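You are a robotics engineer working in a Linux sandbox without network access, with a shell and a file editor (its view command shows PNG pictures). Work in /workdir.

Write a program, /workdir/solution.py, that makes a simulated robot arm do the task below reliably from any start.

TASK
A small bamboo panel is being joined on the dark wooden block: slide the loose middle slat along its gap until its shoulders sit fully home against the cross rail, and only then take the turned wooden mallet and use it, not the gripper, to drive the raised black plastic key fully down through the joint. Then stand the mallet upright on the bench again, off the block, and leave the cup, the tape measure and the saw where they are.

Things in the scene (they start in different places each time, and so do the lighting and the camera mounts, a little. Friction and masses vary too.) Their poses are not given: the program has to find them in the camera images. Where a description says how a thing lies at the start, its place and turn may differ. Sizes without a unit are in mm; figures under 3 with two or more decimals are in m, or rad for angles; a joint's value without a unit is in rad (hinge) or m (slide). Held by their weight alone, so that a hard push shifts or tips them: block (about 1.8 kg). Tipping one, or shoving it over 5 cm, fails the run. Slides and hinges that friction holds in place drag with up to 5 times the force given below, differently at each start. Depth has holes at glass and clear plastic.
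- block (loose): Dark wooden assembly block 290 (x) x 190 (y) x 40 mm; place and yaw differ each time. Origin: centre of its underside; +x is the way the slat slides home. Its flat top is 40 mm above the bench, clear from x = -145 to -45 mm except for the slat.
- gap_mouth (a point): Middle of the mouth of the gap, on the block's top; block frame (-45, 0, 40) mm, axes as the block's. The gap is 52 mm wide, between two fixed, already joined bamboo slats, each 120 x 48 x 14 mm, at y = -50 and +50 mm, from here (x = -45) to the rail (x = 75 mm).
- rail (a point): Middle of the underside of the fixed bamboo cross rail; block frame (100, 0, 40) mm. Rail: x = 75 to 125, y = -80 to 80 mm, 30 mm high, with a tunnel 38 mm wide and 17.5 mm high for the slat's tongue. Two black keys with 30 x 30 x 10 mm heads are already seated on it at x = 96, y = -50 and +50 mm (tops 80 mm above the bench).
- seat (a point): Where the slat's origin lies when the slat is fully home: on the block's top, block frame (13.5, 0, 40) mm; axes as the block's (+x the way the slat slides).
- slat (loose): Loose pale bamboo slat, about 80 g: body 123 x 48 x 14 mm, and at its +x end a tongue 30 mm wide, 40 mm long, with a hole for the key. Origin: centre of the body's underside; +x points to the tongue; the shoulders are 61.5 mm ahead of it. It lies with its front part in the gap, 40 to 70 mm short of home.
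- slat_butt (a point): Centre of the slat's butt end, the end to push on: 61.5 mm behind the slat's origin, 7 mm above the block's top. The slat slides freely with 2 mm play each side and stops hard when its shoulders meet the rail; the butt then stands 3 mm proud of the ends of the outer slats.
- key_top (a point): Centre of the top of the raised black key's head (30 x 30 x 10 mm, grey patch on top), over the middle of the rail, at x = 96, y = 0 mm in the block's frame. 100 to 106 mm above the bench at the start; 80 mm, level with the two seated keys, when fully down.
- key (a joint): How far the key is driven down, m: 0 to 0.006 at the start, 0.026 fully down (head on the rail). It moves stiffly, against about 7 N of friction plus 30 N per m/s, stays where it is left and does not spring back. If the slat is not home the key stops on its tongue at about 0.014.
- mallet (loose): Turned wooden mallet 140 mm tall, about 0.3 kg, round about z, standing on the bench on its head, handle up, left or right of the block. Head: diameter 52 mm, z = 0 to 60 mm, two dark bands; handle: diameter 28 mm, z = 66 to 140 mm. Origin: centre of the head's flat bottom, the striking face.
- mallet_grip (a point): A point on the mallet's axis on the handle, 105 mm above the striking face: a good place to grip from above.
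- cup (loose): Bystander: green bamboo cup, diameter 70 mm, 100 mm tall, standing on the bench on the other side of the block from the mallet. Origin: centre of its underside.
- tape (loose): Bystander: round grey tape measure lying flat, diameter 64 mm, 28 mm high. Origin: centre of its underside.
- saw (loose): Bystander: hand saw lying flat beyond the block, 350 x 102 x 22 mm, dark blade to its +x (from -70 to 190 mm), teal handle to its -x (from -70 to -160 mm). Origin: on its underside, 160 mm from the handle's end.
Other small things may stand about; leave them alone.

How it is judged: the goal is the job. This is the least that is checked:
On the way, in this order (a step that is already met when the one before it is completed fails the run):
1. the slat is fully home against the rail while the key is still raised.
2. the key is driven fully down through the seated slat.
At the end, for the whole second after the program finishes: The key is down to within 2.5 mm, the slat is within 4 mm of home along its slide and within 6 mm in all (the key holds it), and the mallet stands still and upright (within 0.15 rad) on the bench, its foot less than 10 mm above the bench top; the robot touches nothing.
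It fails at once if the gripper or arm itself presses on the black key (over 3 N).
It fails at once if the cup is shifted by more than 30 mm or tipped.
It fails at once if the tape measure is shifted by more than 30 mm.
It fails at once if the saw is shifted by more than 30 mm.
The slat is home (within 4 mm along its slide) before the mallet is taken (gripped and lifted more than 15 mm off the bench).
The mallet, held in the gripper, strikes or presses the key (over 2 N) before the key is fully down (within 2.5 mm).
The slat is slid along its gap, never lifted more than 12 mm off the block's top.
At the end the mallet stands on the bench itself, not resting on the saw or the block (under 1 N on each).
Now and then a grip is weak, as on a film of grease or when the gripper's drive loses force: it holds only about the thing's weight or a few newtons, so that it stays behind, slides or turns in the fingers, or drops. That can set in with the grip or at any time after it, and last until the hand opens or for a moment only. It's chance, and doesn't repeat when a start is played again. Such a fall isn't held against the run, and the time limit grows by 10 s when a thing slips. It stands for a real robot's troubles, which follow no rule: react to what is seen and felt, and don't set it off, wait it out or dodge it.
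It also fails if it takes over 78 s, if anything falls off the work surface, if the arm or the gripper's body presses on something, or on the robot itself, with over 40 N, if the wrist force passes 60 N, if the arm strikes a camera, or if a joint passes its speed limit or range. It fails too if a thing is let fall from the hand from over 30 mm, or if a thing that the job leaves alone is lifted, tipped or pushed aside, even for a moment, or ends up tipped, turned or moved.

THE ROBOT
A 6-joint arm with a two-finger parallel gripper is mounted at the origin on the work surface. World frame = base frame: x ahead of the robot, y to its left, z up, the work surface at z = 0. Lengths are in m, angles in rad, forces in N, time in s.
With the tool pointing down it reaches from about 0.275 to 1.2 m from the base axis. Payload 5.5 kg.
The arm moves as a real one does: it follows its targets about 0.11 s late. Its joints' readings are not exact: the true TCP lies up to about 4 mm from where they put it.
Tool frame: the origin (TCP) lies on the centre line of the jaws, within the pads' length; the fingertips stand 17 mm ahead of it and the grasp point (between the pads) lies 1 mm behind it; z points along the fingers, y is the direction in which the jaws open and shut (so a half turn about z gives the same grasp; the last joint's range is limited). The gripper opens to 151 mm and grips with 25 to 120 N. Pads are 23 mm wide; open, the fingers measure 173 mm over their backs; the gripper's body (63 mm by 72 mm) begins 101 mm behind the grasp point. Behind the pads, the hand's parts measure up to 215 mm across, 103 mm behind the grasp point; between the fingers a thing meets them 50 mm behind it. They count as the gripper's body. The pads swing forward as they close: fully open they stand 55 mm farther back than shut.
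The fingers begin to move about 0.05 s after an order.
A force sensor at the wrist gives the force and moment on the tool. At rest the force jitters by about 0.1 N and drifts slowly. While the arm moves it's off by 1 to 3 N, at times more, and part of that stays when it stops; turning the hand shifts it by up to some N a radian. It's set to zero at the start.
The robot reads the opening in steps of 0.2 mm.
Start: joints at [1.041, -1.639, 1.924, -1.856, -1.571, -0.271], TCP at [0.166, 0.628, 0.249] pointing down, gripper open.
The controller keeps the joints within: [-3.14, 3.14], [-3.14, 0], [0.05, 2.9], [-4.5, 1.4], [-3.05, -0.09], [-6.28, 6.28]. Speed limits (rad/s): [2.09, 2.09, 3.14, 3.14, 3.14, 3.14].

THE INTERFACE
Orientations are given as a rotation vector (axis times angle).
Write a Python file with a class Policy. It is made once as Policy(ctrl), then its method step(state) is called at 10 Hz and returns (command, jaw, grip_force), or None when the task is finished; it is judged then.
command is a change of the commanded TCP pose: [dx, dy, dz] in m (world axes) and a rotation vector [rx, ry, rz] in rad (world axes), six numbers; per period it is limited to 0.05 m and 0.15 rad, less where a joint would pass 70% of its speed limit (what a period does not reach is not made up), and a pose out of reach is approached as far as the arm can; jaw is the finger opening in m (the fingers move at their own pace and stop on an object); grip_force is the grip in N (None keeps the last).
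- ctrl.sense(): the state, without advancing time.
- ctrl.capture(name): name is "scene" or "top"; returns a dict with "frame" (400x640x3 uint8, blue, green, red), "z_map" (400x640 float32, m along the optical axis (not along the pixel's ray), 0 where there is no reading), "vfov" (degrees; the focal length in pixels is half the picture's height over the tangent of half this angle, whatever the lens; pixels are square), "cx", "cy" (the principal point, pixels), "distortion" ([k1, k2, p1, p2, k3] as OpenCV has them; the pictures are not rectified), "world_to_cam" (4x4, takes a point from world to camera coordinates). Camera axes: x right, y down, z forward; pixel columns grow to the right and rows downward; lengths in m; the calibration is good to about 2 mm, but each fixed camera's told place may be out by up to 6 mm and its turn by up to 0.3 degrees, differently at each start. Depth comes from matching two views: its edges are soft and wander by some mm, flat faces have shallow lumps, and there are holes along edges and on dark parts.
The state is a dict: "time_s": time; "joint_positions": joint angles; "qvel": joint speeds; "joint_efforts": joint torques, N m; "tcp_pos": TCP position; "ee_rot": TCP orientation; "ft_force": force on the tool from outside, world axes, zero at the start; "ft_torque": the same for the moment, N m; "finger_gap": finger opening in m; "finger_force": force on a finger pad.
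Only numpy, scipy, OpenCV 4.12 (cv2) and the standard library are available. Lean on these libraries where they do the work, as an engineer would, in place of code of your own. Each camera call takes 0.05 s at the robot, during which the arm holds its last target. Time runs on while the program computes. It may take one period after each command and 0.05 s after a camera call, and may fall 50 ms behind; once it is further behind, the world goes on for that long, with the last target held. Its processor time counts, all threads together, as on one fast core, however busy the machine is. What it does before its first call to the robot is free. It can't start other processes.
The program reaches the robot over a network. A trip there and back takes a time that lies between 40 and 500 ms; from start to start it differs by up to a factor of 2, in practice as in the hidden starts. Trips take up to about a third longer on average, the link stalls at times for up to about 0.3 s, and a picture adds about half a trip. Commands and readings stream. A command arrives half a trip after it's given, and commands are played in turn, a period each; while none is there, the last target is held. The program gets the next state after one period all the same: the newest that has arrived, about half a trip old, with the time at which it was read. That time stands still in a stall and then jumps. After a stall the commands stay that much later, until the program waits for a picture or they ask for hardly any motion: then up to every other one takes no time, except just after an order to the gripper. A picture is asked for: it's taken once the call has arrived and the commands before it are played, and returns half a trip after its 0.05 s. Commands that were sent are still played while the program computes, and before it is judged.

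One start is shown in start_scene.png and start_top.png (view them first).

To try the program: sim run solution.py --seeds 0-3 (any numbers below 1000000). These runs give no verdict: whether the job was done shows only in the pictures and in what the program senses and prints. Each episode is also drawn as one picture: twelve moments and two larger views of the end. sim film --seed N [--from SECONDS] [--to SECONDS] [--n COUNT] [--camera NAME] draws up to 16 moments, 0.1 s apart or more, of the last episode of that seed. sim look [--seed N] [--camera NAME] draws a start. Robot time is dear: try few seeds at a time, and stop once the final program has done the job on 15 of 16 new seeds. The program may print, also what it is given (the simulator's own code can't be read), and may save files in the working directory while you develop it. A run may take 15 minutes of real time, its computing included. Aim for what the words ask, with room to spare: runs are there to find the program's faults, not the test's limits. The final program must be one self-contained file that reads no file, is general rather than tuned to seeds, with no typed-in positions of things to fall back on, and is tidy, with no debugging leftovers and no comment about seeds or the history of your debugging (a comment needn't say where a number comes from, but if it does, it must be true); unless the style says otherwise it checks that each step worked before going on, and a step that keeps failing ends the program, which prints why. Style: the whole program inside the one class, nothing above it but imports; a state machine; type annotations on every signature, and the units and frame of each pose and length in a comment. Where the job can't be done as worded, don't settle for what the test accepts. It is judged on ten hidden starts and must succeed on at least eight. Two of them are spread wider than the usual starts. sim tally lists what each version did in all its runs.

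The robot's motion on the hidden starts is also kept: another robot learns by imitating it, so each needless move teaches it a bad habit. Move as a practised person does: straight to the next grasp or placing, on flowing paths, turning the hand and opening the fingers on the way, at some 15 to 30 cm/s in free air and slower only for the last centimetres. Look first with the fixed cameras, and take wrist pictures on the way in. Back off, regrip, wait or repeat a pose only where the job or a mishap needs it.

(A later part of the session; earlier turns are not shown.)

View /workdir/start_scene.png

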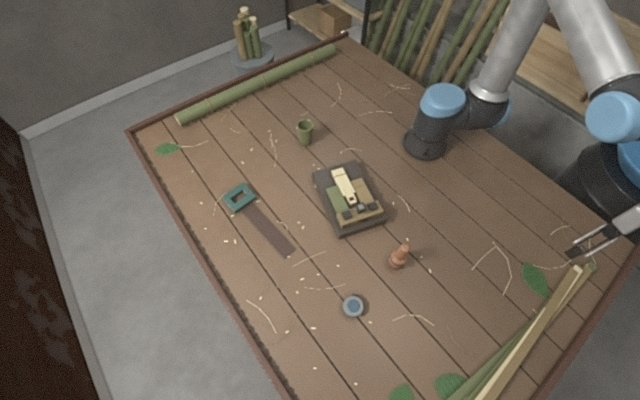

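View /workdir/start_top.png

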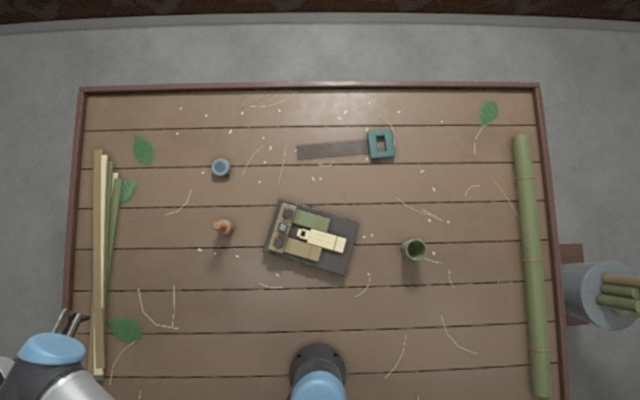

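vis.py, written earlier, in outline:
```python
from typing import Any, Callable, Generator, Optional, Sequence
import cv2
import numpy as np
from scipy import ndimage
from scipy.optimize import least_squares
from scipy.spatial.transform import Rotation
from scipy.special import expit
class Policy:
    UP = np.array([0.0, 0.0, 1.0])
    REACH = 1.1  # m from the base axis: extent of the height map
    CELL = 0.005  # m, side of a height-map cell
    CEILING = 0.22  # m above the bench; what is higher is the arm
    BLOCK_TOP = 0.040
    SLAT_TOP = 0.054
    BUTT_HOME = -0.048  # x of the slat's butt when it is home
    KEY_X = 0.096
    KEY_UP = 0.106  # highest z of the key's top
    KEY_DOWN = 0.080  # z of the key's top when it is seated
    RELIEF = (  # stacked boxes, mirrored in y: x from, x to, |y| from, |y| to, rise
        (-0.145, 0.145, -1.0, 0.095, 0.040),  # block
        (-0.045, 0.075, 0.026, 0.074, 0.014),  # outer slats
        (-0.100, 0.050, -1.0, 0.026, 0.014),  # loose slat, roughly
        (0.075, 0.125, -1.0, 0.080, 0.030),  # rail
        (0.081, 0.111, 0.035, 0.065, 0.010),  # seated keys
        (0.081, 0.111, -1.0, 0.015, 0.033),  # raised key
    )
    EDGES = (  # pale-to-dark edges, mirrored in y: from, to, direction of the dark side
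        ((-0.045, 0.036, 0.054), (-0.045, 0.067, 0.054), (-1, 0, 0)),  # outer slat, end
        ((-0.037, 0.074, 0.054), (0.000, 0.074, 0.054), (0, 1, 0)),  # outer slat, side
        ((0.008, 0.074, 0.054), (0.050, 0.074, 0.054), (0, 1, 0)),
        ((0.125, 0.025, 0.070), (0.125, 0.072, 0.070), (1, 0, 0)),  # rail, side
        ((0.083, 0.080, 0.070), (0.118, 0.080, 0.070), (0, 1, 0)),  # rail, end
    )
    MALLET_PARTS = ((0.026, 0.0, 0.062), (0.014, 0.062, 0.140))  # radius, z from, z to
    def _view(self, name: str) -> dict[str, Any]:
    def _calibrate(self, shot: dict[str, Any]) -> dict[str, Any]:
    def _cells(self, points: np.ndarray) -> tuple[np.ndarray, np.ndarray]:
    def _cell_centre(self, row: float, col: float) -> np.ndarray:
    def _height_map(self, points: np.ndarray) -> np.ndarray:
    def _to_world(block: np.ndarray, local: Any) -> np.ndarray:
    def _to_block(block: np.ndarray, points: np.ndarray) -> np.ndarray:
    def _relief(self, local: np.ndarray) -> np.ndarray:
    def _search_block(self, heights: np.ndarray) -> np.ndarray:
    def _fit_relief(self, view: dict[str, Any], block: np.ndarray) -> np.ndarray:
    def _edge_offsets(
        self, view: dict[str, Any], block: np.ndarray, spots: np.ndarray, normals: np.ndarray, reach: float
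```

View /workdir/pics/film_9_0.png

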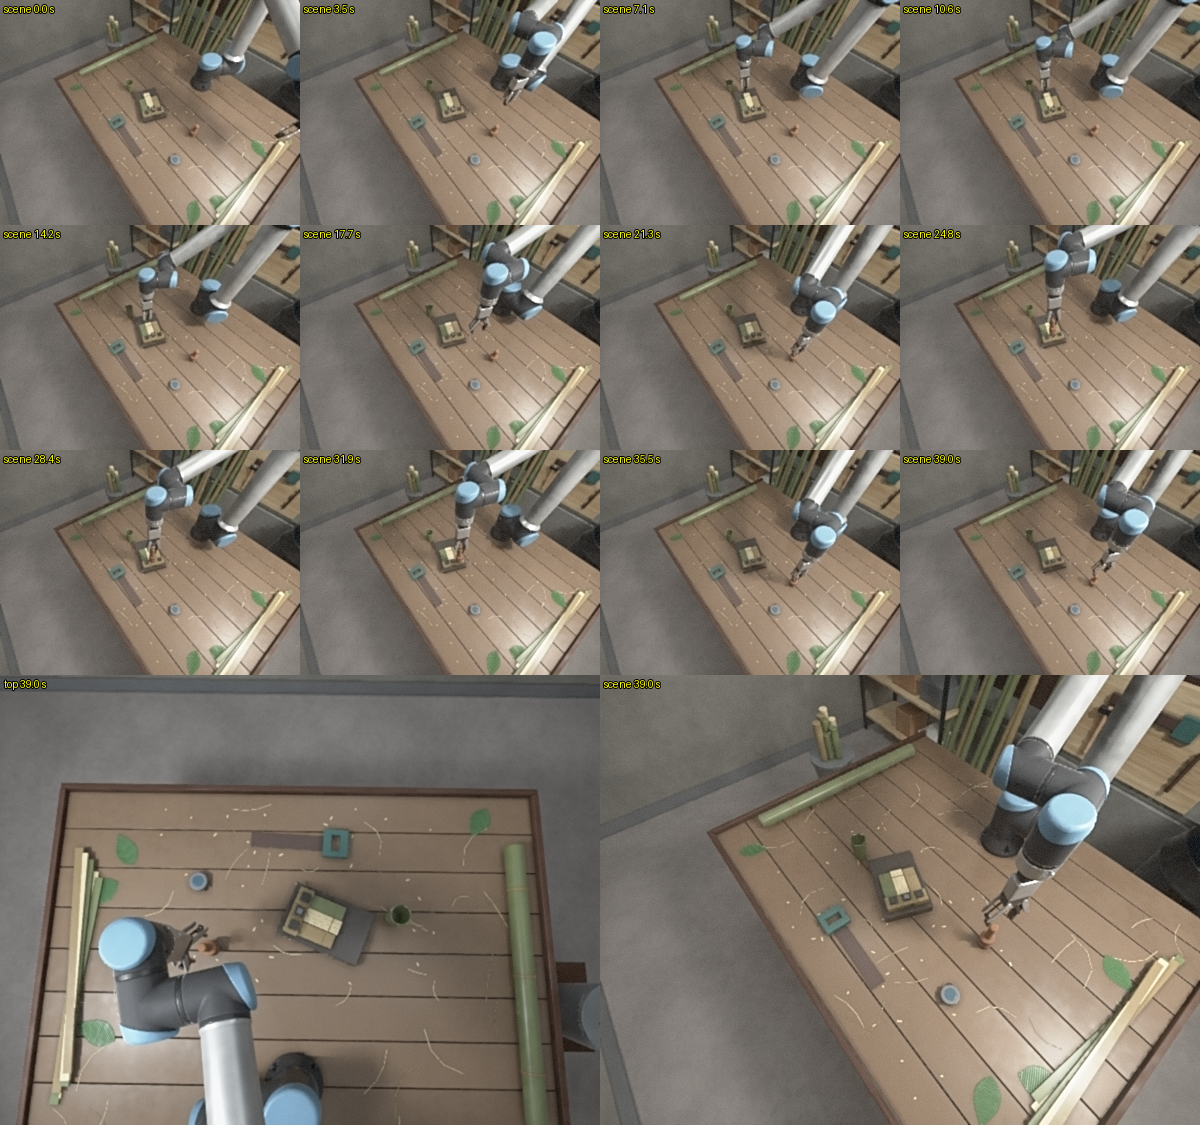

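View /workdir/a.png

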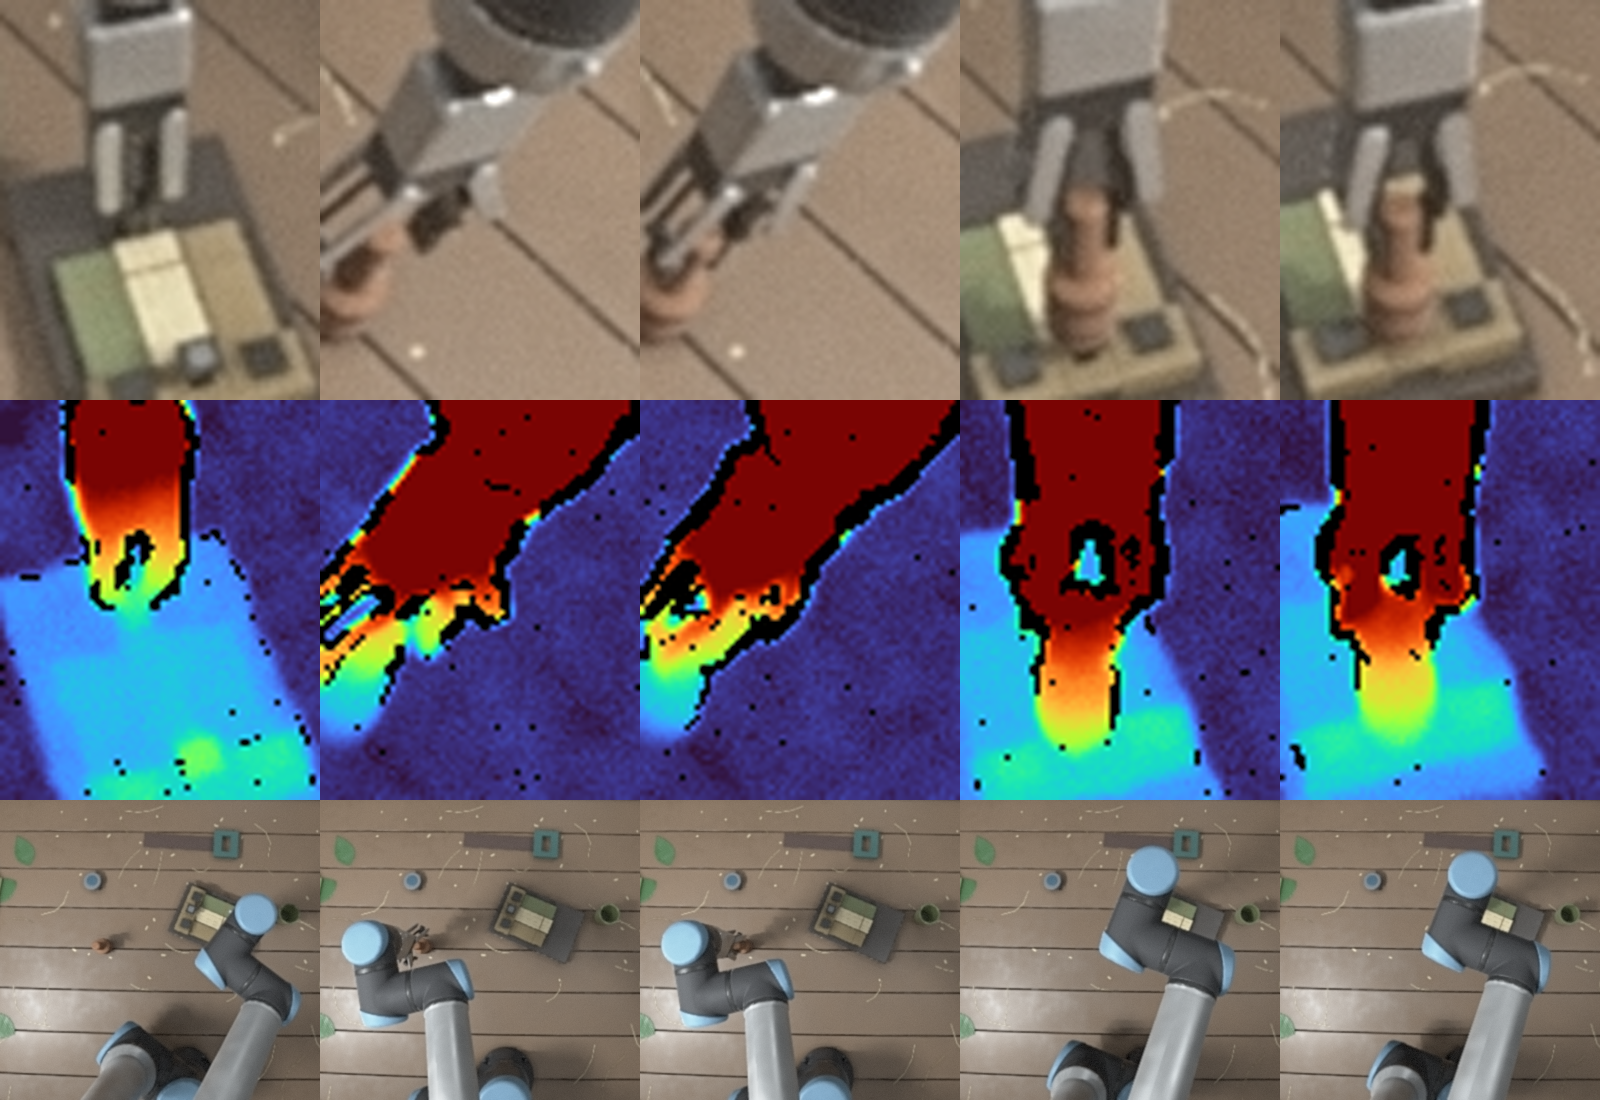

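```bash
cd /workdir; cat > t2.py <<'E'
import pickle,time,numpy as np,cv2
import vis; vis.DBG=False
from vis import *
np.set_printoptions(precision=1,suppress=True,linewidth=160)
_,S=pickle.load(open('data/exp0.pkl','rb'))
class C:
    def capture(s,n):
        c=dict(s.d[n]);z=c['z_map'].copy()
        if s.th:
            g=cv2.morphologyEx(cv2.medianBlur(z,3),cv2.MORPH_GRADIENT,cv2.getStructuringElement(cv2.MORPH_CROSS,(3,3)));z[g>s.th]=0
        c['z_map']=z;return c
def fit(p,P,f,floor):
    N=P[(np.linalg.norm(P[:,:2]-f[:2],axis=1)<.04)&(P[:,2]>floor+.008)&(P[:,2]<f[2]+.083)]
    r=least_squares(lambda q:p._mallet_distance(N,q,p.UP),f+[0,0,.005],loss='soft_l1',f_scale=.002)
    return (r.x-f)*1e3,len(N)
for th in(0,.03,.02):
    print('th',th)
    c=C();c.th=th;p=Policy();p.ctrl=c;p.cameras={};c.d=S['start'];[p._view(n) for n in('top','scene')]
    for k,f,fl in(('grip',[.4274,.2878,0],0),('set',[.4274,.2878,0],0),('above',[.5549,-.0152,.1115],.103),('pressed',[.5565,-.0158,.08],.08)):
        c.d=S[k];print(k,fit(p,p._view('scene')['points'],np.array(f),fl))
    for k in('start','seat','grip','set'):
      c.d=S[k]
      for n in('top','scene'):
        v=p._view(n);b=p._fit_edges(v,np.array([.5184,-.104,1.181]))
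        if b is None: print(k,n,None);continue
        L=p._to_block(b,v['points']);h=[np.median(L[(abs(L[:,0]-.096)<.009)&(abs(L[:,1]-y)<.009)&(L[:,2]<.12),2]) for y in(-.05,0,.05)]
        if not th:print(k,n,b*1e3,p._slat_shortfall(v,b,.09),np.array(h)*1e3)
    for s in range(8):
        D=pickle.load(open(f'data/s{s}.pkl','rb'));c.d={n:D[n][0] for n in('top','scene')};p.cameras={}
        V=[p._view(n) for n in('top','scene')];P=np.vstack([v['points'] for v in V]);b=p._search_block(p._height_map(P))
        B=[p._fit_edges(v,p._fit_relief(v,b)) for v in V];b=np.mean(B,0)
        for v,bb in zip(V,B): v['points'][:,:2]+=b[:2]-bb[:2]
        m=p._find_standing_mallet(np.vstack([v['points'] for v in V]))
        print(s,m*1e3,[fit(p,v['points'],m,0) for v in V])
E
python3 t2.py
```

```text
th 0
grip (array([-1.1, -2.6, -0.5]), 214)
set (array([-1.6, -1.5,  3. ]), 215)
above (array([  0.4, -10.4,   3.5]), 222)
pressed (array([-0.3, -8.3,  1.3]), 230)
start top [ 520.2 -100.2 1177.9] 0.04650000000000005 [ 79.2 103.1  78.8]
start scene [ 516.3 -108.4 1181.3] 0.04700000000000005 [ 79.2 101.2  81. ]
seat top [ 520.8  -98.6 1181.6] None [ 79.6 101.5  77.8]
seat scene [ 517.  -106.5 1180.7] 0.0010000000000000078 [82.3 99.4 79.5]
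grip top [ 521.1  -98.6 1184.6] 0.0010000000000000078 [ 79.8 100.7  79. ]
grip scene [ 516.7 -106.4 1175.7] 0.0010000000000000078 [ 81.1 102.5  81.4]
set top [ 521.   -98.8 1183.1] 0.0010000000000000078 [80.2 77.5 78.2]
set scene [ 516.6 -106.7 1175.6] 0.0010000000000000078 [79.8 79.4 80.8]
0 [428.3 287.1   0. ] [(array([ 1.8, -3.2, -0.7]), 201), (array([-0.8,  3. , -0.2]), 230)]
1 [ 449.9 -206.6    0. ] [(array([1. , 0.8, 4.7]), 166), (array([-0.2,  0.1,  0.2]), 197)]
2 [521.5 293.3   0. ] [(array([0.4, 2.3, 1.8]), 178), (array([-0.2, -2.1,  1.6]), 210)]
3 [537.1 388.6   0. ] [(array([1.7, 1.3, 1.2]), 212), (array([-0.7, -1.4,  0.7]), 264)]
4 [ 415.8 -194.1    0. ] [(array([-0.2,  3.6,  1.9]), 191), (array([ 1.5, -3.8,  1.7]), 186)]
5 [ 451.5 -353.5    0. ] [(array([-0.4,  0.7, -0.3]), 190), (array([ 0.8,  0.7, -0.5]), 188)]
6 [ 420.5 -340.4    0. ] [(array([-0. ,  0.6, -0.5]), 230), (array([ 0.4,  0.8, -2.2]), 174)]
7 [ 508.9 -403.3    0. ] [(array([ 2.2, -1.8,  3.2]), 197), (array([-0.9,  0.1, -0.8]), 167)]
th 0.03
grip (array([-1. , -2.5, -0.8]), 196)
set (array([-1.4, -1.2,  2.3]), 177)
above (array([  0.7, -10.6,   3.2]), 193)
pressed (array([ 0.2, -8.5,  1.2]), 200)
0 [428.3 286.2   0. ] [(array([ 1.2, -3.2, -0.7]), 149), (array([-0.5,  3.9, -0.2]), 200)]
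1 [ 450.  -206.1    0. ] [(array([2.1, 2.1, 3. ]), 117), (array([ 0.1, -0.5, -0.1]), 173)]
2 [521.6 293.1   0. ] [(array([-0.3,  2.3,  1.4]), 145), (array([ 0.1, -2.1,  1.7]), 184)]
3 [537.  388.6   0. ] [(array([1.6, 1.1, 1.7]), 186), (array([-0.4, -1.2,  0.7]), 244)]
4 [ 416.9 -193.6    0. ] [(array([1.1, 5.2, 0. ]), 116), (array([ 0.6, -4.3,  1.5]), 164)]
5 [ 451.9 -353.2    0. ] [(array([-0.7,  0.6, -0.7]), 151), (array([ 0.5,  1. , -0.7]), 154)]
6 [ 420.6 -339.9    0. ] [(array([-0.1,  0.7, -0.8]), 191), (array([ 0.3,  0.8, -2.5]), 144)]
7 [ 507.4 -403.9    0. ] [(array([ 3. , -0.8,  3.2]), 147), (array([0.7, 0.8, 0.3]), 144)]
th 0.02
grip (array([-1.1, -2.4, -0.9]), 176)
set (array([-1.6, -0.8,  2.4]), 151)
above (array([  0.5, -10.5,   3.4]), 180)
pressed (array([ 0.3, -8.6,  1.3]), 179)
0 [428.1 286.5   0. ] [(array([ 0.2, -3.4, -0.8]), 97), (array([-0.1,  3.2, -0.3]), 168)]
1 [ 449.9 -206.3    0. ] [(array([2.8, 2.7, 3.1]), 73), (array([ 0.1, -0.2, -0.2]), 155)]
2 [521.6 292.3   0. ] [(array([-1.3,  2.7,  1.3]), 87), (array([ 0.2, -1.6,  1.8]), 154)]
3 [536.6 388.5   0. ] [(array([1.6, 0.9, 1.8]), 115), (array([ 0. , -1.1,  0.8]), 197)]
4 [ 417.4 -195.6    0. ] [(array([4.4, 5.3, 3.4]), 54), (array([ 0.2, -2. ,  1.9]), 143)]
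5 [ 452.2 -352.9    0. ] [(array([-0.5,  0.5, -0.2]), 102), (array([-0.5,  1.7, -1. ]), 132)]
6 [ 420.8 -339.7    0. ] [(array([-0. , -0.1, -0.8]), 156), (array([ 0.1,  0.8, -2.3]), 130)]
7 [ 507.8 -401.8    0. ] [(array([ 1.3, -2.8,  4. ]), 92), (array([ 0.4, -1.4,  0.6]), 132)]
```

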